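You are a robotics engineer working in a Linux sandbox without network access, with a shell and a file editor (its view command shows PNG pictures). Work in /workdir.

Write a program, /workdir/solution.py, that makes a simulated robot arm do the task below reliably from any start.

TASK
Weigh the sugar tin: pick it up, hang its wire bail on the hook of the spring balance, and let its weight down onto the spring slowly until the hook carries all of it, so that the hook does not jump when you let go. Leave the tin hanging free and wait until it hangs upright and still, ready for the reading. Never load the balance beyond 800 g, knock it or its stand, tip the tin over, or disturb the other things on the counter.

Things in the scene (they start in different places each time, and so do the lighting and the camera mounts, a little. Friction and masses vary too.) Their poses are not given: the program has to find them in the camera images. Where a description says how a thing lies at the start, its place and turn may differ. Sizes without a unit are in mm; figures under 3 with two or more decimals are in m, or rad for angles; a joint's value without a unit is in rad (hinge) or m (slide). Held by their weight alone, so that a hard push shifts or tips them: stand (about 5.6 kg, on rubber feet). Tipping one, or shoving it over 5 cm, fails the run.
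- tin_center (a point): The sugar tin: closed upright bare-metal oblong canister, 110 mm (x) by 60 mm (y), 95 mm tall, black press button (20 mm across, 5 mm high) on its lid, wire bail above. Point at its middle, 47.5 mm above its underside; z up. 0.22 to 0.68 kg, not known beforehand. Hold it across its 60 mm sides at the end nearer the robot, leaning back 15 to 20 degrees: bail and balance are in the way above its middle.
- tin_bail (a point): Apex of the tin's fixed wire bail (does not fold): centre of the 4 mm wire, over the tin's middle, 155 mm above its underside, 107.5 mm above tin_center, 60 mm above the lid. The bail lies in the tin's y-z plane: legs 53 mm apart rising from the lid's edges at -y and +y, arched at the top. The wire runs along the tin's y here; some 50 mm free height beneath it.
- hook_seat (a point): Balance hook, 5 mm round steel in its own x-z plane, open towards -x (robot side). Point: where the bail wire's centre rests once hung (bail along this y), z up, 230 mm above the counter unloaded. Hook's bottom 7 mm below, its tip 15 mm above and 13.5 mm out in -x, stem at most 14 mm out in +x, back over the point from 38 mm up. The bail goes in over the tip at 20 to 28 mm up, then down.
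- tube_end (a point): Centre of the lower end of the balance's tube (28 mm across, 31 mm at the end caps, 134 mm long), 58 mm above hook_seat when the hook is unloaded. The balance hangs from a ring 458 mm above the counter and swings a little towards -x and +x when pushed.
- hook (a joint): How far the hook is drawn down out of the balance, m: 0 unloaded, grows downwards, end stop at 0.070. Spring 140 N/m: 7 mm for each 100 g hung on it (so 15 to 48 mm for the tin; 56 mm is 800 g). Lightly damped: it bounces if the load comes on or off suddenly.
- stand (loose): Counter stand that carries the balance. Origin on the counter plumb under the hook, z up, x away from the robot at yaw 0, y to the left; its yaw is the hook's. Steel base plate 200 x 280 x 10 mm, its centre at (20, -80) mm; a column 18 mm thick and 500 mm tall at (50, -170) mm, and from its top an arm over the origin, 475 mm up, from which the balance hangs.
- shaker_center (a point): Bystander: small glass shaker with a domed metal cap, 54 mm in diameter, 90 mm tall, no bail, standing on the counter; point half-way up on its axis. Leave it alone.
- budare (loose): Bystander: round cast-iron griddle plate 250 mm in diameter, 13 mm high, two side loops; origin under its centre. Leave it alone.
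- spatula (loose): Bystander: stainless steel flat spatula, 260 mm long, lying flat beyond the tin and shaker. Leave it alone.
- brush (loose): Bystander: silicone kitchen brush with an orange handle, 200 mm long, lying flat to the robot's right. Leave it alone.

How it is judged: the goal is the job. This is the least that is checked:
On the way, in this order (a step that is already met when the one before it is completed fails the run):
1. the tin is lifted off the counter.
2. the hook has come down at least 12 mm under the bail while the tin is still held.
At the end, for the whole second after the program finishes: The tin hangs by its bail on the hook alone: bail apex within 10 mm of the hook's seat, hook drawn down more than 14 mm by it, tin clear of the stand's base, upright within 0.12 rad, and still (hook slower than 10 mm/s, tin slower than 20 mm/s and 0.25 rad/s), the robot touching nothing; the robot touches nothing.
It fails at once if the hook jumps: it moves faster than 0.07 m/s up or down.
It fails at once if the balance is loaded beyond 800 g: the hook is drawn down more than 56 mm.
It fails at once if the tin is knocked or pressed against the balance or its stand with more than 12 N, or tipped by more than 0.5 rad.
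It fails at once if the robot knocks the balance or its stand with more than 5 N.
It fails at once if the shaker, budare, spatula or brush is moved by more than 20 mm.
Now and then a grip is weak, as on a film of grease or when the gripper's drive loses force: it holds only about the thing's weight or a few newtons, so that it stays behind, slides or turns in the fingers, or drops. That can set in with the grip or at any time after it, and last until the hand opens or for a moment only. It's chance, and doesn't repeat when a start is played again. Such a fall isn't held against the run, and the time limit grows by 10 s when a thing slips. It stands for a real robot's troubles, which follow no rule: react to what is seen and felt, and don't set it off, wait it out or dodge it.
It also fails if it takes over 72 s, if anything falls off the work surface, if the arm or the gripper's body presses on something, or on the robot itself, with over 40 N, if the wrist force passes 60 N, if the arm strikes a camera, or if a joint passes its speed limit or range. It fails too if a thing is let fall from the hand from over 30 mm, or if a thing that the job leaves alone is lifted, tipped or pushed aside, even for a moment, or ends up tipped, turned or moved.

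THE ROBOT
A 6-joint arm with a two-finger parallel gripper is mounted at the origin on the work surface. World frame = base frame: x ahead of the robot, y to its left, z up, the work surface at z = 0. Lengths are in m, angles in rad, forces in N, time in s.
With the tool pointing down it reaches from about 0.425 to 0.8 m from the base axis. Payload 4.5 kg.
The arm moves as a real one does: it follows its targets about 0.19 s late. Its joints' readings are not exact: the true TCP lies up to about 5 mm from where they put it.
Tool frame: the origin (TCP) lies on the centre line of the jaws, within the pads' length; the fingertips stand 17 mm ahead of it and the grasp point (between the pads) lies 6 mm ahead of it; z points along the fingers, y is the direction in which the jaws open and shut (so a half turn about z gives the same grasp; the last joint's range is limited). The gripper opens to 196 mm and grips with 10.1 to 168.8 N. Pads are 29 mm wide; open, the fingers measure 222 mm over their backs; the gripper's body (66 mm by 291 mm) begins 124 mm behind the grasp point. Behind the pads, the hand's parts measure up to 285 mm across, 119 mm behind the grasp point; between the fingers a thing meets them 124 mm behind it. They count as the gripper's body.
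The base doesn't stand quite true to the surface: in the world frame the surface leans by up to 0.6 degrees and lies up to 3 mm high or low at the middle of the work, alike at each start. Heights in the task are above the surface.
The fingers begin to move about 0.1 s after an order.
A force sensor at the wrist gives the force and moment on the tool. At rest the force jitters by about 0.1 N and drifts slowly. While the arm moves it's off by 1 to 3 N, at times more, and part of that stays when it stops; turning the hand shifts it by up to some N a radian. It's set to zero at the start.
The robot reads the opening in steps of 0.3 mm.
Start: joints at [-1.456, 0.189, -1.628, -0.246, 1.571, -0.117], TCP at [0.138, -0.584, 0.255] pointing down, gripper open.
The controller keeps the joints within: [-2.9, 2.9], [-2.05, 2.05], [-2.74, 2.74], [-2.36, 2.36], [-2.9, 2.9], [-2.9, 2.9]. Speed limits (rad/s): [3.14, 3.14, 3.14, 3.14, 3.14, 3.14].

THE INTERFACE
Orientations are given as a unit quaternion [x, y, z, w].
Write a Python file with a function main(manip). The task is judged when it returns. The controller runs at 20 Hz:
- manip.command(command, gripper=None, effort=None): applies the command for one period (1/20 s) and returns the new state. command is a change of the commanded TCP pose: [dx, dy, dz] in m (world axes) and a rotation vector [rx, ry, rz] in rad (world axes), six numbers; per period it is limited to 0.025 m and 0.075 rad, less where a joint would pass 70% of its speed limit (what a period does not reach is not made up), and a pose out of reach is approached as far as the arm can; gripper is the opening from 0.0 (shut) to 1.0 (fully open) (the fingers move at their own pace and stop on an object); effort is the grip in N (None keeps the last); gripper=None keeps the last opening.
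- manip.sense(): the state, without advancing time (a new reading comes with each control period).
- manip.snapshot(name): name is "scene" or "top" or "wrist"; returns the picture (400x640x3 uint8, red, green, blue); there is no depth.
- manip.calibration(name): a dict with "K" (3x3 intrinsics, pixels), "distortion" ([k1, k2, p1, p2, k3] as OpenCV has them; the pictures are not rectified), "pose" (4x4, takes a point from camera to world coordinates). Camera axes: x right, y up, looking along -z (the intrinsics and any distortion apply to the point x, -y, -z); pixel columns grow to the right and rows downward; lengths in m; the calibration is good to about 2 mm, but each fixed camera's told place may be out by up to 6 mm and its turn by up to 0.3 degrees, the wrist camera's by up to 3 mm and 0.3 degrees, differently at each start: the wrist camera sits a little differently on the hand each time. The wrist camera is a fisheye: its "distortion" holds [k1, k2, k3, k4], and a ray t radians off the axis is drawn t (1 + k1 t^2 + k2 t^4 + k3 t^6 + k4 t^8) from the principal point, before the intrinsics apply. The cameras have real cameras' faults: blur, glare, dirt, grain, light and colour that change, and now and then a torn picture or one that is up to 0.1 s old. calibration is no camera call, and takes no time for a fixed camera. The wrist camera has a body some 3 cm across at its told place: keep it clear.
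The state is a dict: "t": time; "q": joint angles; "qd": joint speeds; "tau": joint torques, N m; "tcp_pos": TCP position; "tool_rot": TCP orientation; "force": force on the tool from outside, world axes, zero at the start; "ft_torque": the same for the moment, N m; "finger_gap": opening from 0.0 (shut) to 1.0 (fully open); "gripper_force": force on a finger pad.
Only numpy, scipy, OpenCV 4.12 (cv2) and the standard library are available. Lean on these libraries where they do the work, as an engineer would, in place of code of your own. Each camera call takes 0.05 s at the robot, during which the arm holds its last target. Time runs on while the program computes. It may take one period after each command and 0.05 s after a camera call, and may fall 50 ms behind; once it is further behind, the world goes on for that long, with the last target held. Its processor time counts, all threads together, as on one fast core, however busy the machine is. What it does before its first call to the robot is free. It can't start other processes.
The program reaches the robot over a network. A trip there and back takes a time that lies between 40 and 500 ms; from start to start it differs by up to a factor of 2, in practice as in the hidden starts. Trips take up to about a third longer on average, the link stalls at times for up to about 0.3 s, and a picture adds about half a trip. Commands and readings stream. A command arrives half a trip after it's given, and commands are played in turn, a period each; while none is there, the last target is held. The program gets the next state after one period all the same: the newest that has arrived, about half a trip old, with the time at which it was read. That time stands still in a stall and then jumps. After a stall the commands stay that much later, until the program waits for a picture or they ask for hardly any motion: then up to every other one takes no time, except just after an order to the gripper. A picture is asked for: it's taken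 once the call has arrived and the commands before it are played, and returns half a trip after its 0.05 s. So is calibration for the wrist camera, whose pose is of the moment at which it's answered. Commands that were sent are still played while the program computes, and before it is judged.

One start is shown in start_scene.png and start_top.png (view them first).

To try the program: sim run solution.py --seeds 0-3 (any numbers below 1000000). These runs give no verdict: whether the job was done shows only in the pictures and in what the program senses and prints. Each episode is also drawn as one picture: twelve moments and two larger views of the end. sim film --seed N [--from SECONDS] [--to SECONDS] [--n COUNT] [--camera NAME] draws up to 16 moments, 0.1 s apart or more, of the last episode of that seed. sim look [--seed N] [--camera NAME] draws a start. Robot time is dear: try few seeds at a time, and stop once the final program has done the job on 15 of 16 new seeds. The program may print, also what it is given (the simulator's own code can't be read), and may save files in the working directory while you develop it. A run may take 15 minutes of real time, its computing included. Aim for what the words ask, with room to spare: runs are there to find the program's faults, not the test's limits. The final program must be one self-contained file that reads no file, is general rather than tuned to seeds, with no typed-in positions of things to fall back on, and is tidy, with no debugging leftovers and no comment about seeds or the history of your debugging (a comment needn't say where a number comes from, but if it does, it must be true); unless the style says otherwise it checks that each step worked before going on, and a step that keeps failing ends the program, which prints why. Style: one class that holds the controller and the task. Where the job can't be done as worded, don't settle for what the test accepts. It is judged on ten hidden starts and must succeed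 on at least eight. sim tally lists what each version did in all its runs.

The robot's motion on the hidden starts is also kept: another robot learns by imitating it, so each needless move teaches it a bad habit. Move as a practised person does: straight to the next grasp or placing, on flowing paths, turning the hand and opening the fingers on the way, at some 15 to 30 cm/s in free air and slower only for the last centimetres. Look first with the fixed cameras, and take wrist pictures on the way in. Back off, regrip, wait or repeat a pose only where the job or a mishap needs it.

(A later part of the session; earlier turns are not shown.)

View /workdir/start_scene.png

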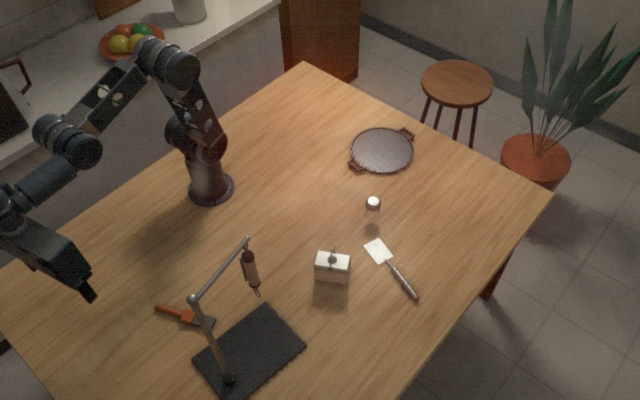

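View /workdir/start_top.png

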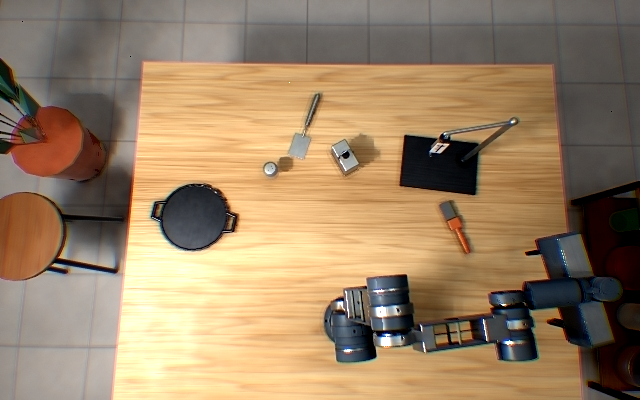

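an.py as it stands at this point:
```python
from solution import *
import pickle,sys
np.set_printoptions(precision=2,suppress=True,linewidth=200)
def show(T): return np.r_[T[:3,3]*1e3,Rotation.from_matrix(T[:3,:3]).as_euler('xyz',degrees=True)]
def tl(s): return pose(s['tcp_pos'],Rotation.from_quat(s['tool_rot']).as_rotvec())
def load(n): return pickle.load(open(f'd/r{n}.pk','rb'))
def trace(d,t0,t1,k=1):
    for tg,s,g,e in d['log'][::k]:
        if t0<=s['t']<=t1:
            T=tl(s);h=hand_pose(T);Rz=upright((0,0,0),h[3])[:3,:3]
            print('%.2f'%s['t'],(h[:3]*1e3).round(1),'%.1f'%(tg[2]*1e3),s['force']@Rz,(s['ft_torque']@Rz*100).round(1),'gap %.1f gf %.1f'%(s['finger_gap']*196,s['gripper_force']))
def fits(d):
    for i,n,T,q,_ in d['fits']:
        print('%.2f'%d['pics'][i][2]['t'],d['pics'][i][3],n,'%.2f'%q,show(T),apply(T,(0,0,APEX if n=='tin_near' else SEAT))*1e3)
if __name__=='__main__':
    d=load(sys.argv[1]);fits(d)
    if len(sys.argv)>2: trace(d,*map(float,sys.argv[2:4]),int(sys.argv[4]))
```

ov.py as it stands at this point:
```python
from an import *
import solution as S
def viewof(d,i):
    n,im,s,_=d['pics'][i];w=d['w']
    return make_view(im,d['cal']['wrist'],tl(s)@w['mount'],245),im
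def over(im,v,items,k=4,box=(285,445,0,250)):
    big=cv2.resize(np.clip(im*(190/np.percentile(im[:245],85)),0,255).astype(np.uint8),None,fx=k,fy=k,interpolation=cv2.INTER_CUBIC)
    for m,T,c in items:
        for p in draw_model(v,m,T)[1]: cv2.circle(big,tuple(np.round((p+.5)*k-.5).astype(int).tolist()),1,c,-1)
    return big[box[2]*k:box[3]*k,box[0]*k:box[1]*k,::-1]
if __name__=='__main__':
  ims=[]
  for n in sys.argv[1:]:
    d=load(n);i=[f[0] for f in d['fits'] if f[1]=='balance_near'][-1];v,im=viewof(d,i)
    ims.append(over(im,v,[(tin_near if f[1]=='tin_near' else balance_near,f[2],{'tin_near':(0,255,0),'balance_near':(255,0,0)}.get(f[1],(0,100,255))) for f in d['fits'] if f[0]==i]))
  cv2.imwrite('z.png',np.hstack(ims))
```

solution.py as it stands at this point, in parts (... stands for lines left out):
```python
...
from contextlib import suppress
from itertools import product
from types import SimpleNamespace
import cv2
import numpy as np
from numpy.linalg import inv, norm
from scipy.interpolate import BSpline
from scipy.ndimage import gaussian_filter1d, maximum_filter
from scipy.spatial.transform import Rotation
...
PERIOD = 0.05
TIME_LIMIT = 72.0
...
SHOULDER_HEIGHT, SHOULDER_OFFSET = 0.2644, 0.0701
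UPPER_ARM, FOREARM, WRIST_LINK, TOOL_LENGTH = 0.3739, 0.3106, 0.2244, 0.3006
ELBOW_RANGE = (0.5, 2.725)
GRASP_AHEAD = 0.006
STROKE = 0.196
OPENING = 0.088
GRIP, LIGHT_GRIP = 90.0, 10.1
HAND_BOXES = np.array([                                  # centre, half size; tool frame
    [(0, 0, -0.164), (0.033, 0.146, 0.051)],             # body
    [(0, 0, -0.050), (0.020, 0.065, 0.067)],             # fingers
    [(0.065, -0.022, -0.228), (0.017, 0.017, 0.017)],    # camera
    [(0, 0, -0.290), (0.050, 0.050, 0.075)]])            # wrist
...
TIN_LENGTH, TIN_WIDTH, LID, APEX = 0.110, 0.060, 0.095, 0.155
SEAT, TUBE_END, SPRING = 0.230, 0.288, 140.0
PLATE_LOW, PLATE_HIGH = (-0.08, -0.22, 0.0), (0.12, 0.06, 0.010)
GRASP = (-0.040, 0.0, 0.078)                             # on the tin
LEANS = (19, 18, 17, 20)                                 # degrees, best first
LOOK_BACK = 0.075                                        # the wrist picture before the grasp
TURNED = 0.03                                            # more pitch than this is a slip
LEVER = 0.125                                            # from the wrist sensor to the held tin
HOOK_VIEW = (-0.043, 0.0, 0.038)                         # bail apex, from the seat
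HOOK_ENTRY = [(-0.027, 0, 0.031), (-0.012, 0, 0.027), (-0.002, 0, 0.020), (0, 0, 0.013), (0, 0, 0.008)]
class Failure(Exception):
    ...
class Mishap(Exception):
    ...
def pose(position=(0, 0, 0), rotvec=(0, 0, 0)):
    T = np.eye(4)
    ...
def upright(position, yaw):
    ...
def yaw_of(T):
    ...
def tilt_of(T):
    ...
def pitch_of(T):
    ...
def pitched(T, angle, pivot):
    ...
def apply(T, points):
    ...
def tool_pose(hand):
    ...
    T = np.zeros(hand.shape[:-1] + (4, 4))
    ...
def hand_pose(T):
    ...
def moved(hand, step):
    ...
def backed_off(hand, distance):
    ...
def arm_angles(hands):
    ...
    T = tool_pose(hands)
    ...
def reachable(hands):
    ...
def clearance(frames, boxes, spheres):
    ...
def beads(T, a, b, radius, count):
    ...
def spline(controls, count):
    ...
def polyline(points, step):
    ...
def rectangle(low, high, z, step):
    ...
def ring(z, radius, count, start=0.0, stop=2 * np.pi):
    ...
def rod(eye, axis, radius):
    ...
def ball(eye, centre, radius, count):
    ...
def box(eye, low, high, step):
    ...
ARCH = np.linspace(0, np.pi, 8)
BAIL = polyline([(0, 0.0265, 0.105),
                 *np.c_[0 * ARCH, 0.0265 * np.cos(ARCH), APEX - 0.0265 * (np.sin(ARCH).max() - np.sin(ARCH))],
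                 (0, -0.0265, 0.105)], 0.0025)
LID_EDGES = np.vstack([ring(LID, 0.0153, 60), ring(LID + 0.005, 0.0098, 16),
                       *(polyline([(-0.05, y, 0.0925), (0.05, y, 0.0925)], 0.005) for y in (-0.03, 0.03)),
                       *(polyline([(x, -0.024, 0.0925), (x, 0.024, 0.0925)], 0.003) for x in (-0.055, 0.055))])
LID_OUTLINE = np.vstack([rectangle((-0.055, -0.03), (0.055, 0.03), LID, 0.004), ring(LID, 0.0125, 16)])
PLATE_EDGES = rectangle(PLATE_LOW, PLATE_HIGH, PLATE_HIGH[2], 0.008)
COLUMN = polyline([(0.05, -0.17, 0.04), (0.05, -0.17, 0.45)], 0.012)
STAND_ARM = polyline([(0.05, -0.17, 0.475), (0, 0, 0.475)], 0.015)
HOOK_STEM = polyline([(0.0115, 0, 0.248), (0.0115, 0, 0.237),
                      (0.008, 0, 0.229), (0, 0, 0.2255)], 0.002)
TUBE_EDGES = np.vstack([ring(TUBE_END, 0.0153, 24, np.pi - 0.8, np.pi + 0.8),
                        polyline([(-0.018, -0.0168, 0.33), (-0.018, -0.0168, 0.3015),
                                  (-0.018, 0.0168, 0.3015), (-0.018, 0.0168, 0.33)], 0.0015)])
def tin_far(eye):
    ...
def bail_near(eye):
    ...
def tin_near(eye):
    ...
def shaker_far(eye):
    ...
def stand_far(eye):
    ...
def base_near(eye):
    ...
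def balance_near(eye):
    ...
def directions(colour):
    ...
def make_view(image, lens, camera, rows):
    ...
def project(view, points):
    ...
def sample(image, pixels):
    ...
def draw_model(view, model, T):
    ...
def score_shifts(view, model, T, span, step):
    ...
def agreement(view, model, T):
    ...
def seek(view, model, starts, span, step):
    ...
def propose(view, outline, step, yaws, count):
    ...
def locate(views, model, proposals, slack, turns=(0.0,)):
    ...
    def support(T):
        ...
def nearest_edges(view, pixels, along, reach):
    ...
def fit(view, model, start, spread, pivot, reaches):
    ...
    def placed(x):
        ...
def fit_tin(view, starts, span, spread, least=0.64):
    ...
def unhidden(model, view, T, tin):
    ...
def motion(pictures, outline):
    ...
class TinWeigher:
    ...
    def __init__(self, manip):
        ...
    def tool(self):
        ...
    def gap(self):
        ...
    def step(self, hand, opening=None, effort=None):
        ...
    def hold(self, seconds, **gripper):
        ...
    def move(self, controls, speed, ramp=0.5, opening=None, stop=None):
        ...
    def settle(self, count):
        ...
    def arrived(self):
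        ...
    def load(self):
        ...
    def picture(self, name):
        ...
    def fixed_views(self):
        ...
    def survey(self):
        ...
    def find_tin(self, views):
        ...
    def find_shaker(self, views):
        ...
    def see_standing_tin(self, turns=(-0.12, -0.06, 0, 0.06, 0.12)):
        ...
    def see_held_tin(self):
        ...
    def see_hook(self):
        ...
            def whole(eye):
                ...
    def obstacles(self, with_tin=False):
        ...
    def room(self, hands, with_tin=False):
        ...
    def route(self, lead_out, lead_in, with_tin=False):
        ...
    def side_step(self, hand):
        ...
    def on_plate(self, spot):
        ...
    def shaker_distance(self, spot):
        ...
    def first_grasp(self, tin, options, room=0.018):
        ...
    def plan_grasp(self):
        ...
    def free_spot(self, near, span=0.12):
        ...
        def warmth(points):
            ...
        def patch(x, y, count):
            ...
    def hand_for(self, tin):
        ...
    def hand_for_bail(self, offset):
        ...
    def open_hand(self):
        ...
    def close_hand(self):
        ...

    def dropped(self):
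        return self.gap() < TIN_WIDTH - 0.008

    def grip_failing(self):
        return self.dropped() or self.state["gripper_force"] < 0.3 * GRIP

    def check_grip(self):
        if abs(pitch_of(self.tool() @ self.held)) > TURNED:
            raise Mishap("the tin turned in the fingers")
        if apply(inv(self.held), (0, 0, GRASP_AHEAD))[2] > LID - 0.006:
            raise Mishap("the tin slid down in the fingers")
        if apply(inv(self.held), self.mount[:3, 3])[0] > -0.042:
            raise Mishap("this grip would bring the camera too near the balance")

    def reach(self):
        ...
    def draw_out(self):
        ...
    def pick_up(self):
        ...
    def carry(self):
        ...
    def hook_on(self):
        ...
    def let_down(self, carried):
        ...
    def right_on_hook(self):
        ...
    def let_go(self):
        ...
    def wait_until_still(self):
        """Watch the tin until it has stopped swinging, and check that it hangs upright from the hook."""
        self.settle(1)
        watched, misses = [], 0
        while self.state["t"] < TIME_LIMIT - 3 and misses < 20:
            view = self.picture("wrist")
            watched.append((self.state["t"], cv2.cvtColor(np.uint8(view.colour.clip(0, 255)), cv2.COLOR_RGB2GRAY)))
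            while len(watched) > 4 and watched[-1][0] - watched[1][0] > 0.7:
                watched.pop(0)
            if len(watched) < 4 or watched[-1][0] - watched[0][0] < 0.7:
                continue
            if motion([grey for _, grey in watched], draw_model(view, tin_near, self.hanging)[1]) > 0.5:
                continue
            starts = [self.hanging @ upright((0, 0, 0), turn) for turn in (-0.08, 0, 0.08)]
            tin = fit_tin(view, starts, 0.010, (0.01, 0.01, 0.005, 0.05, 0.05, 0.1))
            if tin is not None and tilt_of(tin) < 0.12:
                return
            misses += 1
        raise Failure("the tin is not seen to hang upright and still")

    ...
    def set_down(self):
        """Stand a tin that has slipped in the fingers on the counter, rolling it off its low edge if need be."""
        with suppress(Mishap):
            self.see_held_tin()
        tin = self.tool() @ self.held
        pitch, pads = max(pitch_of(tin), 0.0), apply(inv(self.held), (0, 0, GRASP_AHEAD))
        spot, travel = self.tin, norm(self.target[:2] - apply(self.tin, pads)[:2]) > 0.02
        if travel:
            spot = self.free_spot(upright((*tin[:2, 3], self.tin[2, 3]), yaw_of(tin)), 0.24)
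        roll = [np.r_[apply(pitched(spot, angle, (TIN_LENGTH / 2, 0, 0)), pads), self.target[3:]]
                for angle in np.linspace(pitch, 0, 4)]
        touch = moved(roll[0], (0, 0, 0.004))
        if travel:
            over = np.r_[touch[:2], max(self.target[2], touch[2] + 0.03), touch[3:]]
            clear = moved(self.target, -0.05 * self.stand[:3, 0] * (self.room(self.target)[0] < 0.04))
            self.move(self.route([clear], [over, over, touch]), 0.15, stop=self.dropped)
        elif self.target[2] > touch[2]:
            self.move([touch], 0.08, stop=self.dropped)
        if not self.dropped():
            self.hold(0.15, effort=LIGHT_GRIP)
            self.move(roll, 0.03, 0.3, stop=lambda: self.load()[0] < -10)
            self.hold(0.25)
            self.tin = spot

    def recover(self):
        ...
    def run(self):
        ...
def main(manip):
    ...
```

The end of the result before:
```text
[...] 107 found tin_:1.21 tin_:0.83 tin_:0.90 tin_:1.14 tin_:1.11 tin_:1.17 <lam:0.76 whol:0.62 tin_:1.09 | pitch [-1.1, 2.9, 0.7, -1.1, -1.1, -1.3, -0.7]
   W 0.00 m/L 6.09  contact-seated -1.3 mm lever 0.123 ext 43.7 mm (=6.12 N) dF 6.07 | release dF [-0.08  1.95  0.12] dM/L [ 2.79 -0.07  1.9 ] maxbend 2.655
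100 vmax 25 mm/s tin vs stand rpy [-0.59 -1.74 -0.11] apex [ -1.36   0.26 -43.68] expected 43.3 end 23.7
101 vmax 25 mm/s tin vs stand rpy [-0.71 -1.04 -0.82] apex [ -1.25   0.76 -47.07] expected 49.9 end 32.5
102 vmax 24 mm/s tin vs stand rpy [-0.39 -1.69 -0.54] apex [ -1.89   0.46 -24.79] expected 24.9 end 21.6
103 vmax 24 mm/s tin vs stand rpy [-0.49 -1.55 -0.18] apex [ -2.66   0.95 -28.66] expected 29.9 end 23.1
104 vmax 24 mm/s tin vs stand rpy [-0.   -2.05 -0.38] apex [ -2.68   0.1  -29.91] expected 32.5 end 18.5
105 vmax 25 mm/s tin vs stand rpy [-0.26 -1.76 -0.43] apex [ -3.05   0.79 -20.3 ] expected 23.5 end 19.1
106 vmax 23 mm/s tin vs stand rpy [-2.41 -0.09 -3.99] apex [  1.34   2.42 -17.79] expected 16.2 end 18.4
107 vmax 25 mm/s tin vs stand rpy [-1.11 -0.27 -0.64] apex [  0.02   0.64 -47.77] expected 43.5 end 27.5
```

```bash
cd /workdir; python3 an.py 106 13 17.2 1 | cut -c1-130; python3 an.py 101 10.3 20.3 3| cut -c1-130; python3 an.py 100 | head -3;  python3 an.py 107 6.8 9 3 | tail -15
cat > fin.py <<'E'
from ov import *
ims=[]
for n in sys.argv[1:]:
    d=load(n);f=[f for f in d['fits'] if f[1]=='tin_near'][-1];v,im=viewof(d,f[0]);ims.append(over(im,v,[(tin_near,f[2],(0,255,0))],box=(290,430,50,250)))
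cv2.imwrite('z.png',np.hstack(ims))
E
python3 fin.py 106 26 105
```

View /workdir/z.png

```text
4.82 reach tin_near 1.16 [530.96 148.44  -1.64  -0.    -0.47  -0.91] [529.7  148.47 153.35]
8.27 pick_up tin_near 1.06 [531.87 147.39   9.52   0.08  -0.86  -1.01] [529.53 147.21 164.5 ]
11.62 hook_on tin_near 1.05 [ 535.44 -139.16  113.73    0.08   -0.82   13.97] [ 533.33 -139.89  268.72]
11.62 hook_on <lambda> 0.86 [ 581.29 -122.36   -0.66    0.41   -0.11   14.15] [ 581.25 -124.08  229.33]
11.62 hook_on whole 0.73 [ 578.43 -119.64    4.08   -0.      0.04   13.71] [ 578.59 -119.59  234.08]
18.38 wait_until_still tin_near 1.00 [ 580.56 -123.35   61.42   -2.42   -0.05    9.72] [ 579.31 -116.92  216.28]
13.04 [ 529.8 -130.7  183.7] 174.6 [-0.55 -1.19 -1.93] [  1.2 116.7  -0.5] gap 59.4 gf 90.0
13.08 [ 531.4 -130.2  182.7] 172.3 [-0.75 -0.77 -2.17] [  0.4 116.2  -0.1] gap 59.4 gf 90.0
13.14 [ 533.7 -129.7  181.1] 170.0 [-0.58 -0.65 -1.69] [  0.9 115.7   0. ] gap 59.4 gf 90.0
13.18 [ 535.1 -129.3  179.9] 168.1 [-0.48 -1.03 -1.68] [  0.1 114.1  -0.2] gap 59.4 gf 90.0
13.24 [ 536.9 -128.9  177.8] 166.9 [-0.15 -0.22 -1.95] [  1.3 113.8   0.7] gap 59.4 gf 90.0
13.28 [ 538.  -128.7  176.3] 166.3 [-0.58 -0.4  -2.09] [  3.3 119.8   0.9] gap 59.4 gf 90.0
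13.34 [ 539.3 -128.7  174.3] 166.2 [-0.62 -0.82 -1.86] [ -1.6 111.2  -1.1] gap 59.4 gf 90.0
13.39 [ 539.9 -128.5  172.3] 166.0 [-0.47  0.   -1.97] [ -0.  115.   -1.2] gap 59.4 gf 90.0
13.44 [ 540.1 -128.4  170.3] 165.6 [-1.14  0.12 -2.56] [  1.6 120.   -0.3] gap 59.4 gf 90.0
13.49 [ 540.2 -128.3  168.8] 165.0 [-0.82 -0.9  -2.4 ] [  0.8 121.7   0.4] gap 59.4 gf 90.0
13.54 [ 540.2 -128.2  167.7] 164.2 [-0.65 -0.77 -2.11] [  0.8 120.8   0.7] gap 59.4 gf 90.0
13.59 [ 540.2 -128.2  167.1] 163.4 [-1.2  -0.63 -2.39] [  0.5 120.4  -0. ] gap 59.4 gf 90.0
13.64 [ 540.3 -128.1  166.6] 162.6 [-1.29 -0.67 -2.25] [ -0.  119.   -0.1] gap 59.4 gf 90.0
13.69 [ 540.3 -128.2  166.1] 161.8 [-1.24 -0.7  -2.  ] [  0.4 118.7  -0.6] gap 59.4 gf 90.0
13.73 [ 540.3 -128.1  165.6] 161.0 [-1.33 -0.66 -1.78] [  0.4 118.9  -0.6] gap 59.4 gf 90.0
13.78 [ 540.3 -128.1  165. ] 160.2 [-0.85 -0.8  -1.71] [  1.  119.2   0.1] gap 59.4 gf 90.0
13.84 [ 540.3 -128.1  164. ] 159.4 [-0.89 -0.58 -2.1 ] [  0.3 119.5  -0.6] gap 59.4 gf 90.0
13.89 [ 540.3 -128.1  163.2] 158.6 [-1.1  -0.86 -2.18] [  0.7 119.7   0.1] gap 59.4 gf 90.0
13.93 [ 540.3 -128.1  162.6] 157.8 [-0.67 -0.38 -1.98] [  0.  119.3   0.1] gap 59.4 gf 90.0
13.98 [ 540.2 -128.1  161.8] 157.0 [-1.15 -0.56 -2.21] [  0.5 119.3   0.1] gap 59.4 gf 90.0
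14.03 [ 540.2 -128.   161. ] 156.2 [-1.16 -0.69 -1.89] [  0.4 119.6  -0.2] gap 59.4 gf 90.0
14.09 [ 540.2 -128.1  160. ] 155.4 [-0.87 -0.54 -1.98] [  1.1 119.7  -0.2] gap 59.4 gf 90.0
14.13 [ 540.2 -128.1  159.3] 154.6 [-0.68 -0.73 -2.31] [  0.7 118.7  -0.8] gap 59.4 gf 90.0
14.18 [ 540.2 -128.1  158.5] 153.6 [-1.16 -0.66 -2.23] [  1.3 119.1  -0.8] gap 59.4 gf 90.0
14.23 [ 540.2 -128.   157.7] 152.4 [-1.47 -1.32 -2.47] [  0.6 119.2  -0.6] gap 59.4 gf 90.0
14.29 [ 540.2 -128.   156.8] 151.2 [-0.95 -0.89 -2.29] [  0.2 118.7  -0.3] gap 59.4 gf 90.0
14.34 [ 540.2 -128.1  156. ] 150.0 [-1.03 -0.46 -2.04] [  0.2 119.4  -0.4] gap 59.4 gf 90.0
14.38 [ 540.2 -128.   155.3] 148.8 [-0.93 -0.43 -1.58] [  0.7 119.7  -0.4] gap 59.4 gf 90.0
14.44 [ 540.3 -128.1  154.2] 147.7 [-0.85 -0.39 -1.72] [  0.2 117.   -0.6] gap 59.4 gf 90.0
14.49 [ 540.3 -128.1  153.2] 146.7 [-1.07 -0.59 -1.95] [ -0.  115.   -1.1] gap 59.4 gf 90.0
14.54 [ 540.3 -128.1  152. ] 145.9 [-0.91 -0.82 -1.76] [ -0.9 113.4  -0.8] gap 59.4 gf 90.0
14.59 [ 540.3 -128.1  150.9] 145.2 [-1.12 -1.28 -1.35] [ -1.8 110.5  -1. ] gap 59.4 gf 90.0
14.64 [ 540.3 -128.1  149.8] 144.7 [-1.17 -0.93 -1.21] [ -1.7 109.6  -1. ] gap 59.4 gf 90.0
14.69 [ 540.3 -128.1  148.7] 143.9 [-1.08 -1.19 -0.75] [ -2.1 108.   -1.2] gap 59.4 gf 90.0
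14.74 [ 540.3 -128.1  147.7] 143.0 [-0.66 -0.92 -1.12] [ -2.7 105.5  -1.2] gap 59.4 gf 90.0
14.79 [ 540.3 -128.1  146.9] 142.3 [-0.58 -1.3  -0.97] [ -3.5 103.6  -0.9] gap 59.4 gf 90.0
14.84 [ 540.3 -128.1  146. ] 141.6 [-0.84 -1.18 -0.6 ] [ -3.2 102.6  -1.3] gap 59.4 gf 90.0
14.88 [ 540.3 -128.1  145.4] 141.1 [-0.71 -1.2  -0.34] [ -4.4 101.7  -2.2] gap 59.4 gf 90.0
14.94 [ 540.3 -128.1  144.6] 140.7 [-0.74 -0.9  -0.42] [-3.7 98.8 -2.7] gap 59.4 gf 90.0
14.99 [ 540.3 -128.1  143.8] 140.3 [-1.05 -1.13 -0.72] [-3.6 98.7 -2.5] gap 59.4 gf 90.0
15.03 [ 540.3 -128.1  143.2] 140.0 [-0.77 -0.94 -0.8 ] [-4.7 97.3 -3.6] gap 59.4 gf 90.0
15.08 [ 540.3 -128.1  142.5] 139.7 [-0.94 -0.96 -0.65] [-6.1 96.4 -3.9] gap 59.4 gf 90.0
15.13 [ 540.3 -128.1  141.9] 139.5 [-0.91 -0.81 -0.51] [-6.8 96.  -4.8] gap 59.4 gf 90.0
15.19 [ 540.3 -128.1  141.3] 139.3 [-0.75 -0.83 -0.26] [-6.9 94.2 -5.5] gap 59.4 gf 90.0
15.23 [ 540.3 -128.1  140.9] 139.3 [-0.76 -0.99 -0.42] [-7.7 93.5 -5.5] gap 59.4 gf 90.0
15.28 [ 540.3 -128.1  140.5] 139.3 [-0.87 -1.1  -0.07] [-8.3 93.2 -5.3] gap 59.4 gf 90.0
15.34 [ 540.3 -128.1  140.2] 139.3 [-0.7  -1.07 -0.1 ] [-8.4 92.4 -6. ] gap 59.4 gf 90.0
15.38 [ 540.3 -128.1  139.9] 139.3 [-0.75 -1.16 -0.24] [-9.  92.3 -6.8] gap 59.4 gf 90.0
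15.44 [ 540.3 -128.1  139.7] 139.3 [-0.98 -1.06 -0.24] [-9.2 92.2 -6.6] gap 59.4 gf 90.0
15.48 [ 540.3 -128.1  139.6] 139.3 [-1.05 -1.05 -0.25] [-10.4  91.7  -7.6] gap 59.4 gf 90.0
15.54 [ 540.3 -128.1  139.5] 139.3 [-1.03 -1.17 -0.24] [-9.6 91.5 -7.6] gap 59.4 gf 90.0
15.58 [ 540.3 -128.1  139.5] 139.3 [-0.95 -1.2  -0.24] [-10.   90.6  -7.3] gap 59.4 gf 90.0
15.64 [ 540.3 -128.1  139.4] 139.3 [-1.   -1.18 -0.1 ] [-10.2  90.7  -7.7] gap 59.4 gf 90.0
15.69 [ 540.3 -128.1  139.4] 139.3 [-0.98 -1.23 -0.12] [-11.3  91.2  -8. ] gap 59.4 gf 90.0
15.74 [ 540.3 -128.   139.4] 139.3 [-0.97 -1.21 -0.06] [-10.7  91.1  -8.2] gap 59.4 gf 90.0
15.78 [ 540.2 -128.1  139.4] 139.3 [-1.   -1.25 -0.17] [-11.4  91.   -8.6] gap 59.4 gf 90.0
15.83 [ 540.2 -128.1  139.4] 139.3 [-1.01 -1.27 -0.19] [-11.9  90.6  -8.3] gap 59.4 gf 90.0
15.89 [ 540.2 -128.   139.4] 139.3 [-1.03 -1.26 -0.16] [-12.6  90.8  -8.4] gap 59.4 gf 90.0
15.94 [ 540.2 -128.   139.4] 139.3 [-1.03 -0.54  0.05] [ 1.8 91.1  0.3] gap 63.1 gf 0.0
15.98 [ 540.2 -128.   139.3] 139.3 [-1.04 -0.52  0.01] [ 1.6 91.1  0.4] gap 70.0 gf 0.0
16.04 [ 540.2 -128.   139.3] 139.3 [-0.88 -0.57 -0.09] [ 0.4 90.6  0. ] gap 81.3 gf 0.0
16.09 [ 540.2 -128.   139.3] 139.4 [-0.9 -0.5 -0.1] [ 0.5 89.4 -0.4] gap 85.5 gf 0.0
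16.13 [ 540.2 -128.   139.3] 139.9 [-0.93 -0.53 -0.01] [ 1.2 90.2 -0.4] gap 87.0 gf 0.0
16.19 [ 540.2 -128.   139.3] 141.0 [-0.95 -0.55 -0.09] [ 0.8 90.2 -0. ] gap 87.6 gf 0.0
16.24 [ 540.2 -128.   139.3] 143.2 [-0.65 -0.64  0.03] [-1.1 87.2 -0.6] gap 87.9 gf 0.0
16.29 [ 539.9 -127.9  139.4] 146.7 [-0.88 -0.83 -0.84] [-1.6 89.5 -0.5] gap 87.9 gf 0.0
16.33 [ 539.4 -127.7  139.8] 151.3 [-0.43 -0.85 -1.32] [ 0.8 88.3  1.1] gap 87.9 gf 0.0
16.38 [ 538.5 -127.6  141.1] 157.0 [-0.54 -0.96 -1.88] [ 2.9 91.8  0.6] gap 87.9 gf 0.0
16.44 [ 537.4 -127.9  144.1] 163.4 [-0.6  -0.77 -1.33] [ 1.6 90.5  0.6] gap 87.9 gf 0.0
16.49 [ 536.2 -128.4  148.1] 170.2 [-0.94 -0.7  -1.18] [-0.5 90.   0.3] gap 87.9 gf 0.0
16.54 [ 534.8 -128.8  152.9] 177.1 [-0.77  0.03 -0.97] [ 0.9 89.1  0. ] gap 87.9 gf 0.0
16.59 [ 533.1 -129.4  158.4] 184.0 [-0.68 -0.39 -1.23] [ 0.5 88.6 -0.1] gap 87.9 gf 0.0
16.63 [ 531.5 -129.8  163.4] 190.7 [-1.27  0.08 -0.6 ] [ 0.3 89.2 -0.4] gap 87.9 gf 0.0
16.69 [ 529.1 -130.5  170.9] 197.1 [-1.36  0.24 -0.37] [ 1.2 88.5  0.2] gap 87.9 gf 0.0
16.74 [ 527.  -131.1  177.5] 202.8 [-1.25 -0.76 -0.18] [ 0.1 89.7 -0.2] gap 87.9 gf 0.0
16.79 [ 524.9 -131.7  184.1] 207.5 [-1.6  -0.43  0.16] [-0.5 88.9 -0.1] gap 87.9 gf 0.0
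16.84 [ 522.8 -132.2  190.4] 210.9 [-1.35 -0.48  0.61] [ 1.1 89.3 -0.1] gap 87.9 gf 0.0
16.88 [ 521.2 -132.6  195.4] 213.1 [-1.1  -1.02  0.71] [ 0.6 89.3 -0.1] gap 87.9 gf 0.0
16.94 [ 519.2 -133.1  201.5] 214.3 [-0.67 -0.62  0.89] [ 0.4 88.6  0.1] gap 87.9 gf 0.0
16.98 [ 518.  -133.4  205.1] 214.8 [-1.15 -1.05  1.4 ] [-0.1 90.2  0.3] gap 87.9 gf 0.0
17.04 [ 516.7 -133.7  208.9] 214.9 [-1.47 -0.18  0.58] [ 0.9 89.7  0.4] gap 87.9 gf 0.0
17.09 [ 516.  -133.8  211.1] 214.9 [-1.05 -0.83  0.85] [ 0.7 88.7  0.6] gap 87.9 gf 0.0
17.14 [ 515.4 -134.   212.6] 214.9 [-0.85 -0.71  0.61] [ 1.1 89.7  0. ] gap 87.9 gf 0.0
17.18 [ 515.1 -134.   213.3] 214.9 [-0.5  -0.11  0.13] [ 1.1 89.2 -0.7] gap 87.9 gf 0.0
4.91 reach tin_near 1.06 [410.22 179.18  -3.04   0.02  -0.33   8.9 ] [409.35 179.   151.95]
9.49 draw_out tin_near 1.15 [489.64 168.15  -1.35  -0.03  -0.2    9.06] [489.09 168.14 153.65]
12.96 pick_up tin_near 0.61 [476.98 165.39   4.18  -0.16   6.54   9.11] [494.33 168.62 158.17]
13.19 pick_up tin_near 0.96 [489.69 167.22  -2.41   0.    -0.53   9.38] [488.29 166.98 152.59]
13.93 set_down tin_near 0.96 [490.29 167.29  -3.08   0.05  -0.75   9.44] [488.3  166.82 151.91]
16.44 reach tin_near 1.05 [488.43 168.75  -2.31  -0.04  -0.12   9.07] [488.1  168.8  152.69]
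20.23 pick_up tin_near 0.99 [489.18 168.08   9.44   0.04  -0.23   9.49] [488.59 167.88 164.44]
24.15 hook_on tin_near 1.16 [ 627.65 -243.83  114.93   -0.04   -1.7   -20.93] [ 623.39 -242.1   269.87]
24.15 hook_on <lambda> 0.87 [ 666.5  -252.2     3.42    0.15   -0.12  -21.45] [ 665.83 -252.56  233.42]
24.15 hook_on whole 0.61 [ 667.07 -252.2     3.27   -0.01    0.05  -21.73] [ 667.27 -252.23  233.27]
32.48 wait_until_still tin_near 1.08 [ 668.09 -253.89   31.24   -0.72   -1.    -22.55] [ 666.35 -251.06  186.21]
10.43 [450.3 161.4  76. ] 76.6 [-1.03 -1.32 -0.14] [ 4.8 80.1 -5.8] gap 87.9 gf 0.0
10.57 [449.9 161.2  76.4] 76.7 [-1.02 -0.88 -0.48] [ 4.9 87.8 -4.8] gap 87.9 gf 0.0
10.72 [449.8 161.2  76.8] 76.7 [-0.71 -0.97 -0.77] [ 5.3 89.6 -4.7] gap 87.9 gf 0.0
10.88 [449.9 161.3  77.1] 76.7 [-0.52 -0.95 -0.49] [ 6.4 89.  -4.3] gap 87.9 gf 0.0
11.02 [449.9 161.4  77.2] 76.7 [-0.52 -0.93 -0.56] [ 6.  88.6 -4.2] gap 87.9 gf 0.0
11.16 [449.9 161.5  77.2] 76.7 [-0.59 -0.92 -0.51] [ 5.6 89.1 -5.2] gap 87.9 gf 0.0
11.32 [449.9 161.5  77.2] 76.7 [-0.6  -0.94 -0.56] [ 5.9 88.6 -3.9] gap 87.9 gf 0.0
11.47 [449.8 161.5  77.2] 76.7 [-0.64 -0.82 -0.5 ] [ 5.9 88.6 -5.3] gap 74.3 gf 0.0
11.62 [449.8 161.4  77.2] 76.7 [-0.6  -0.16 -0.66] [24.9 88.9  5.2] gap 59.4 gf 90.0
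11.77 [449.8 161.4  77.2] 78.2 [-0.34 -0.68 -0.42] [ 7.7 76.6  6.1] gap 59.7 gf 46.3
11.93 [449.3 161.3  77.3] 83.7 [-0.23 -0.93 -4.06] [ -2.  100.9  -2.7] gap 59.7 gf 37.6
12.06 [448.9 161.2  80.3] 88.1 [-0.14 -0.81 -3.7 ] [ -3.7 102.6  -3.6] gap 59.7 gf 37.5
12.22 [449.5 161.4  86. ] 88.7 [-0.08 -0.84 -3.27] [ -2.2 100.   -2.3] gap 59.7 gf 37.5
12.37 [449.8 161.4  88.5] 88.7 [ 0.65 -0.9  -3.54] [ -0.1 100.   -2.1] gap 59.7 gf 37.5
12.52 [449.8 161.4  89. ] 88.7 [ 0.31 -0.94 -3.7 ] [  0.5 101.7  -1.8] gap 59.7 gf 37.5
12.67 [449.8 161.4  89.1] 88.7 [ 0.2  -0.82 -3.95] [ -0.  103.6  -2.3] gap 59.7 gf 37.5
13.50 [449.8 161.5  89.1] 88.7 [-0.41 -1.05 -3.79] [ -4.7 118.1  -4.9] gap 59.7 gf 37.5
13.64 [449.8 161.5  89.1] 88.7 [-0.7  -0.89 -3.49] [ -7.4 122.6  -6.9] gap 59.7 gf 37.5
14.05 [449.8 161.5  89.2] 88.7 [-0.84 -1.05 -3.46] [-11.8 125.6  -9.5] gap 59.7 gf 37.5
14.20 [449.8 161.5  89.2] 88.7 [-1.3 -0.9 -3. ] [ -5.7 134.2  -7.6] gap 59.7 gf 10.1
14.33 [449.8 161.5  89.2] 89.5 [-1.37 -0.86 -2.8 ] [ -5.1 135.1  -6.3] gap 59.7 gf 10.1
14.50 [450.  161.5  89.5] 90.8 [-0.54 -0.88 -5.85] [  2.8 144.8  -4.6] gap 59.7 gf 10.1
14.65 [450.5 162.1  90.6] 90.9 [-0.65 -0.95 -5.42] [ -3.9 145.8  -9. ] gap 59.7 gf 10.1
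14.79 [450.7 162.6  91.2] 90.9 [-0.86 -0.97 -5.74] [ -3.1 149.   -9.8] gap 59.7 gf 10.1
14.94 [450.7 162.7  91.3] 90.9 [-0.69 -0.94 -5.75] [  0.3 148.8  -7. ] gap 59.7 gf 10.1
15.09 [451.3 162.8  92. ] 90.9 [-0.85 -0.95  0.02] [ 5.4 86.5 -5.5] gap 82.5 gf 0.0
15.24 [451.3 162.8  92. ] 92.5 [-0.91 -0.91 -0.15] [ 5.4 86.9 -5.7] gap 87.6 gf 0.0
15.39 [451.2 162.7  92.9] 102.2 [-0.73 -0.91 -0.69] [ 5.6 86.8 -6.1] gap 87.9 gf 0.0
15.55 [448.7 162.3  99.2] 119.9 [-0.25 -0.81 -1.62] [ 5.3 88.2 -4.5] gap 87.9 gf 0.0
15.68 [444.2 161.6 111.1] 139.1 [-0.69 -1.45 -1.36] [ 5.3 90.5 -4.8] gap 87.9 gf 0.0
15.85 [437.5 160.6 131. ] 154.9 [-0.96 -1.19  0.47] [ 4.5 85.9 -4.8] gap 87.9 gf 0.0
16.00 [431.9 159.7 148. ] 161.3 [-1.14 -1.24  0.03] [ 5.  87.6 -4.9] gap 87.9 gf 0.0
16.14 [428.4 159.1 158. ] 161.8 [-1.12 -0.76  0.74] [ 4.9 88.1 -5.1] gap 87.9 gf 0.0
16.59 [426.6 158.8 162.1] 161.8 [-0.66 -0.88 -0.38] [ 6.3 87.9 -4.3] gap 87.9 gf 0.0
16.74 [426.7 158.8 162.2] 160.3 [-0.52 -0.94 -0.33] [ 5.9 87.4 -5.3] gap 87.9 gf 0.0
16.90 [427.4 159.  162.3] 151.6 [-0.53 -0.85  0.3 ] [ 5.3 84.1 -4.9] gap 87.9 gf 0.0
17.05 [428.7 159.2 156.5] 135.7 [-1.27 -0.69  0.74] [ 5.5 85.7 -5.8] gap 87.9 gf 0.0
17.20 [431.4 159.8 143.7] 118.4 [-0.46 -0.68  0.79] [ 5.1 86.8 -5.1] gap 87.9 gf 0.0
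17.33 [434.7 160.4 129.2] 101.2 [-0.77 -1.19  0.09] [ 4.9 87.2 -4.7] gap 87.9 gf 0.0
17.49 [439.3 161.  111.2] 85.6 [-0.43 -0.07  0.01] [ 5.5 87.2 -5. ] gap 87.9 gf 0.0
17.65 [444.  161.6  94. ] 77.1 [-0.34 -0.49 -0.91] [ 5.1 87.  -4.8] gap 87.9 gf 0.0
17.80 [446.7 161.9  82.1] 75.7 [-0.19 -0.93 -0.52] [ 5.5 88.8 -5.4] gap 87.9 gf 0.0
17.95 [448.1 162.   77.5] 75.7 [-1.11 -0.97 -0.87] [ 5.7 85.9 -5.3] gap 87.9 gf 0.0
18.09 [448.6 162.1  76.6] 75.7 [-0.8  -1.03 -0.07] [ 5.4 85.1 -6. ] gap 87.9 gf 0.0
18.23 [448.8 162.1  76.4] 75.7 [-0.99 -1.02 -0.03] [ 4.8 85.8 -5.5] gap 87.9 gf 0.0
18.40 [448.8 162.   76.3] 75.7 [-1.   -0.98  0.23] [ 4.8 85.3 -5.6] gap 87.9 gf 0.0
18.54 [448.8 162.   76.3] 75.7 [-1.   -1.13  0.08] [ 5.  86.4 -6. ] gap 87.9 gf 0.0
18.69 [448.8 162.1  76.2] 75.7 [-0.98 -1.08  0.1 ] [ 5.2 85.3 -6.7] gap 83.1 gf 0.0
18.84 [448.8 162.1  76.2] 75.7 [-2.03 -1.35  0.37] [-15.3 101.  -11.8] gap 59.4 gf 90.0
19.00 [448.8 162.1  76.2] 76.3 [-1.78 -1.15  0.15] [-16.9 104.7 -12.3] gap 59.4 gf 90.0
19.14 [448.7 162.1  76.2] 80.7 [ 0.03 -1.23 -2.26] [-11.6  74.2  -6.2] gap 59.4 gf 90.0
19.30 [447.7 161.9  77.8] 86.1 [-1.32 -1.01 -7.56] [  4.8 182.7  -5.6] gap 59.4 gf 90.0
19.44 [448.3 162.   83.3] 87.7 [-0.91 -1.23 -6.23] [  6.2 168.4  -6.5] gap 59.4 gf 90.0
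19.60 [448.7 162.   87.1] 87.7 [-0.68 -0.79 -6.42] [  6.  170.4  -5.4] gap 59.4 gf 90.0
19.74 [448.7 162.1  87.9] 87.7 [-0.79 -0.83 -7.  ] [  5.4 172.6  -5.3] gap 59.4 gf 90.0
19.89 [448.7 162.1  88.1] 87.7 [-0.71 -0.88 -7.01] [  5.4 172.7  -5.2] gap 59.4 gf 90.0
20.05 [448.7 162.1  88.1] 87.7 [-0.71 -0.8  -6.93] [  5.2 173.6  -5.4] gap 59.4 gf 90.0
5.09 reach tin_near 0.97 [586.57 -42.01  -0.88  -0.04  -0.13  10.55] [586.2  -41.98 154.12]
9.20 draw_out tin_near 0.88 [615.37  48.51   1.42   0.09   0.16  10.92] [615.85  48.37 156.42]
12.76 pick_up tin_near 1.01 [617.3   48.27  10.62  -0.17  -0.23  11.03] [616.61  48.61 165.62]
19.63 hook_on whole 0.62 [ 554.62 -289.76    3.76    0.04   -0.41   -7.08] [ 552.98 -289.71  233.75]
27.46 wait_until_still tin_near 1.09 [ 554.86 -292.2    31.02   -1.07   -0.68   -7.72] [ 553.43 -289.09  185.98]
6.92 [464.2 171.7  75.9] 75.3 [0.86 1.01 0.07] [ 1.7 89.1 -2.6] gap 87.9 gf 0.0
7.08 [464.2 171.7  75.8] 75.3 [0.77 1.11 0.11] [ 2.1 88.7 -2.7] gap 87.9 gf 0.0
7.22 [464.2 171.7  75.8] 75.3 [0.81 1.09 0.07] [ 1.7 89.1 -3.1] gap 74.3 gf 0.0
7.38 [464.2 171.7  75.8] 75.3 [ 1.11  1.34 -0.17] [-1.9 83.5  2.1] gap 59.4 gf 90.0
7.53 [464.2 171.7  75.8] 76.8 [0.74 1.38 0.29] [ 0.9 90.1 -1.4] gap 59.7 gf 31.4
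7.67 [464.1 171.6  76. ] 82.3 [ 1.85  0.76 -2.7 ] [-20.   88.4  -5.1] gap 59.7 gf 24.5
7.82 [463.9 171.5  79.4] 86.7 [ 1.46  0.29 -2.6 ] [-17.4  98.7  -3.8] gap 59.7 gf 24.5
7.97 [464.2 171.6  84.8] 87.3 [ 1.52  1.21 -1.77] [ 0.3 97.3  1.6] gap 59.7 gf 24.5
8.12 [464.2 171.6  87.2] 87.3 [ 1.06  1.06 -2.02] [ 7.7 95.1  4.2] gap 59.7 gf 24.5
8.26 [464.2 171.6  87.7] 87.3 [ 1.07  1.04 -2.17] [ 0.5 93.6  2.2] gap 59.7 gf 24.5
8.42 [464.2 171.6  87.7] 87.3 [ 1.14  0.68 -2.15] [-4.8 93.8  0.7] gap 59.7 gf 24.5
8.81 [464.2 171.7  87.8] 87.3 [ 0.88  0.63 -2.16] [-12.4 102.5  -1.8] gap 59.7 gf 24.5
8.97 [464.2 171.7  87.8] 87.3 [ 0.82  0.57 -2.31] [-14.4 102.7  -2.6] gap 59.7 gf 24.5
```

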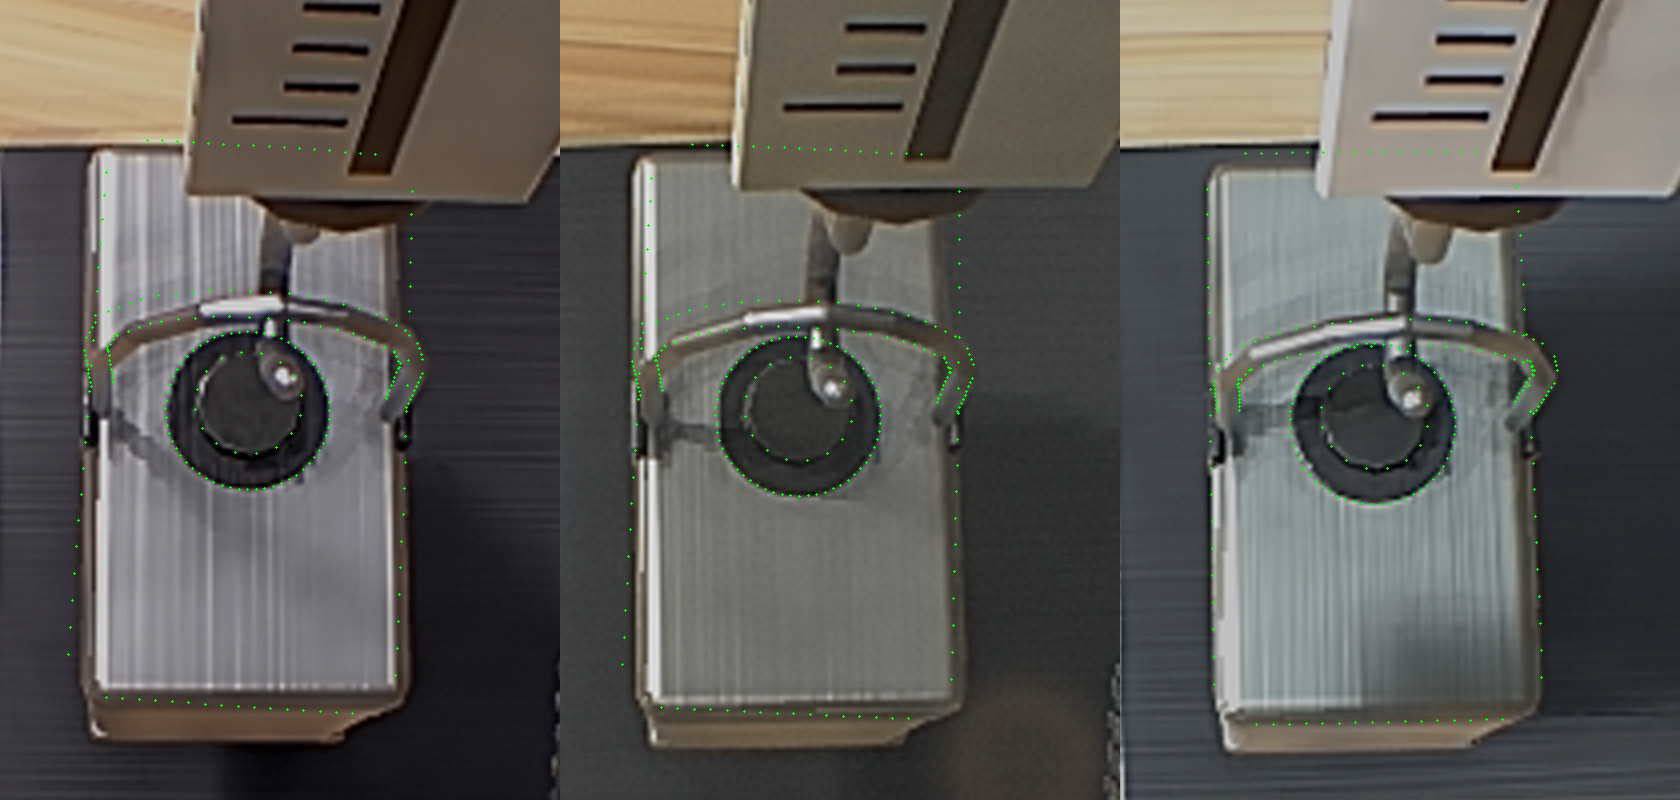

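```bash
cd /workdir; python3 - <<'E'
from an import *
m=[]
for n in [0,9,11,12,18,20,23,25,27,100,101,102,103,104,105,106,107]:
    d=load(n);ev={e[0]:e for e in d['ev']};m.append(min(s['gripper_force'] for _,s,_,_ in d['log'][ev['carry'][2]:ev['let_go'][2]]))
print(np.round(m))
s=open('solution.py').read()
def rep(a,b):
    global s
    assert a in s,a
    s=s.replace(a,b)
rep('["gripper_force"] < 0.3 * GRIP','["gripper_force"] < 0.6 * GRIP')
rep('''    def check_grip(self):
''','''    def check_grip(self):
        if self.grip_failing():
            raise Mishap("the grip gave way")
''')
rep('''            starts = [self.hanging @ upright((0, 0, 0), turn) for turn in (-0.08, 0, 0.08)]
            tin = fit_tin(view, starts, 0.010,''','''            tin = fit_tin(view, [self.hanging], 0.010,''')
rep('''        roll = [np.r_[apply(pitched(spot, angle, (TIN_LENGTH / 2, 0, 0)), pads), self.target[3:]]
                for angle in np.linspace(pitch, 0, 4)]
''','''        roll = np.array([np.r_[apply(pitched(spot, angle, (TIN_LENGTH / 2, 0, 0)), pads), self.target[3:]]
                         for angle in np.linspace(pitch, 0, 4)])
        roll[:, 2] = np.minimum(roll[:, 2], self.target[2])
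''')
open('solution.py','w').write(s)
E
python3 -m pyflakes solution.py 2>/dev/null; awk 'length>120' solution.py; md5sum solution.py; sim run solution.py --seeds 200-207 | sed 's/(forces smoothed.*limit)//' | grep -v printed:
```

```text
[90. 90. 90. 90. 90. 90. 90. 90. 90. 90. 90. 90. 90. 90. 90. 90. 90.]
dfe9e4840a97b5659950ddf97e66a811  solution.py
seed 200: ran (35.13 s, 1.6 s of it while the program computed)
  peaks : {'wrist_N': 4.62, 'joint_speed': 0.4}
    Mishap: the grip gave way.
    Mishap: the tin turned in the fingers.
    The tin hangs still on the balance; it weighs about 347 g.
seed 201: ran (19.46 s, 0.88 s of it while the program computed)
  peaks : {'wrist_N': 6.15, 'joint_speed': 0.34}
    The tin hangs still on the balance; it weighs about 495 g.
seed 202: ran (21.82 s, 0.92 s of it while the program computed)
  peaks : {'wrist_N': 6.38, 'joint_speed': 0.27}
    The tin hangs still on the balance; it weighs about 499 g.
seed 203: ran (19.84 s, 0.87 s of it while the program computed)
  peaks : {'wrist_N': 5.39, 'joint_speed': 0.29}
    The tin hangs still on the balance; it weighs about 404 g.
seed 204: ran (24.77 s, 0.94 s of it while the program computed)
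  peaks : {'wrist_N': 7.12, 'joint_speed': 0.4}
    The tin hangs still on the balance; it weighs about 632 g.
seed 205: ran (70.35 s, 0.9 s of it while the program computed)
  peaks : {'wrist_N': 8.16, 'joint_speed': 0.31}
    Stopped: the tin is not seen to hang upright and still.
seed 206: ran (22.88 s, 0.92 s of it while the program computed)
  peaks : {'wrist_N': 6.94, 'joint_speed': 0.29}
    The tin hangs still on the balance; it weighs about 583 g.
seed 207: ran (21.03 s, 0.92 s of it while the program computed)
  peaks : {'wrist_N': 5.68, 'joint_speed': 0.29}
    The tin hangs still on the balance; it weighs about 427 g.
seed 200 drawn, picture: /workdir/pics/film_65_200.png
seed 201 drawn, picture: /workdir/pics/film_65_201.png
seed 202 drawn, picture: /workdir/pics/film_65_202.png
seed 203 drawn, picture: /workdir/pics/film_65_203.png
seed 204 drawn, picture: /workdir/pics/film_65_204.png
seed 205 drawn, picture: /workdir/pics/film_65_205.png
seed 206 drawn, picture: /workdir/pics/film_65_206.png
seed 207 drawn, picture: /workdir/pics/film_65_207.png
8 run
```

View /workdir/pics/film_65_205.png

View /workdir/pics/film_65_200.png

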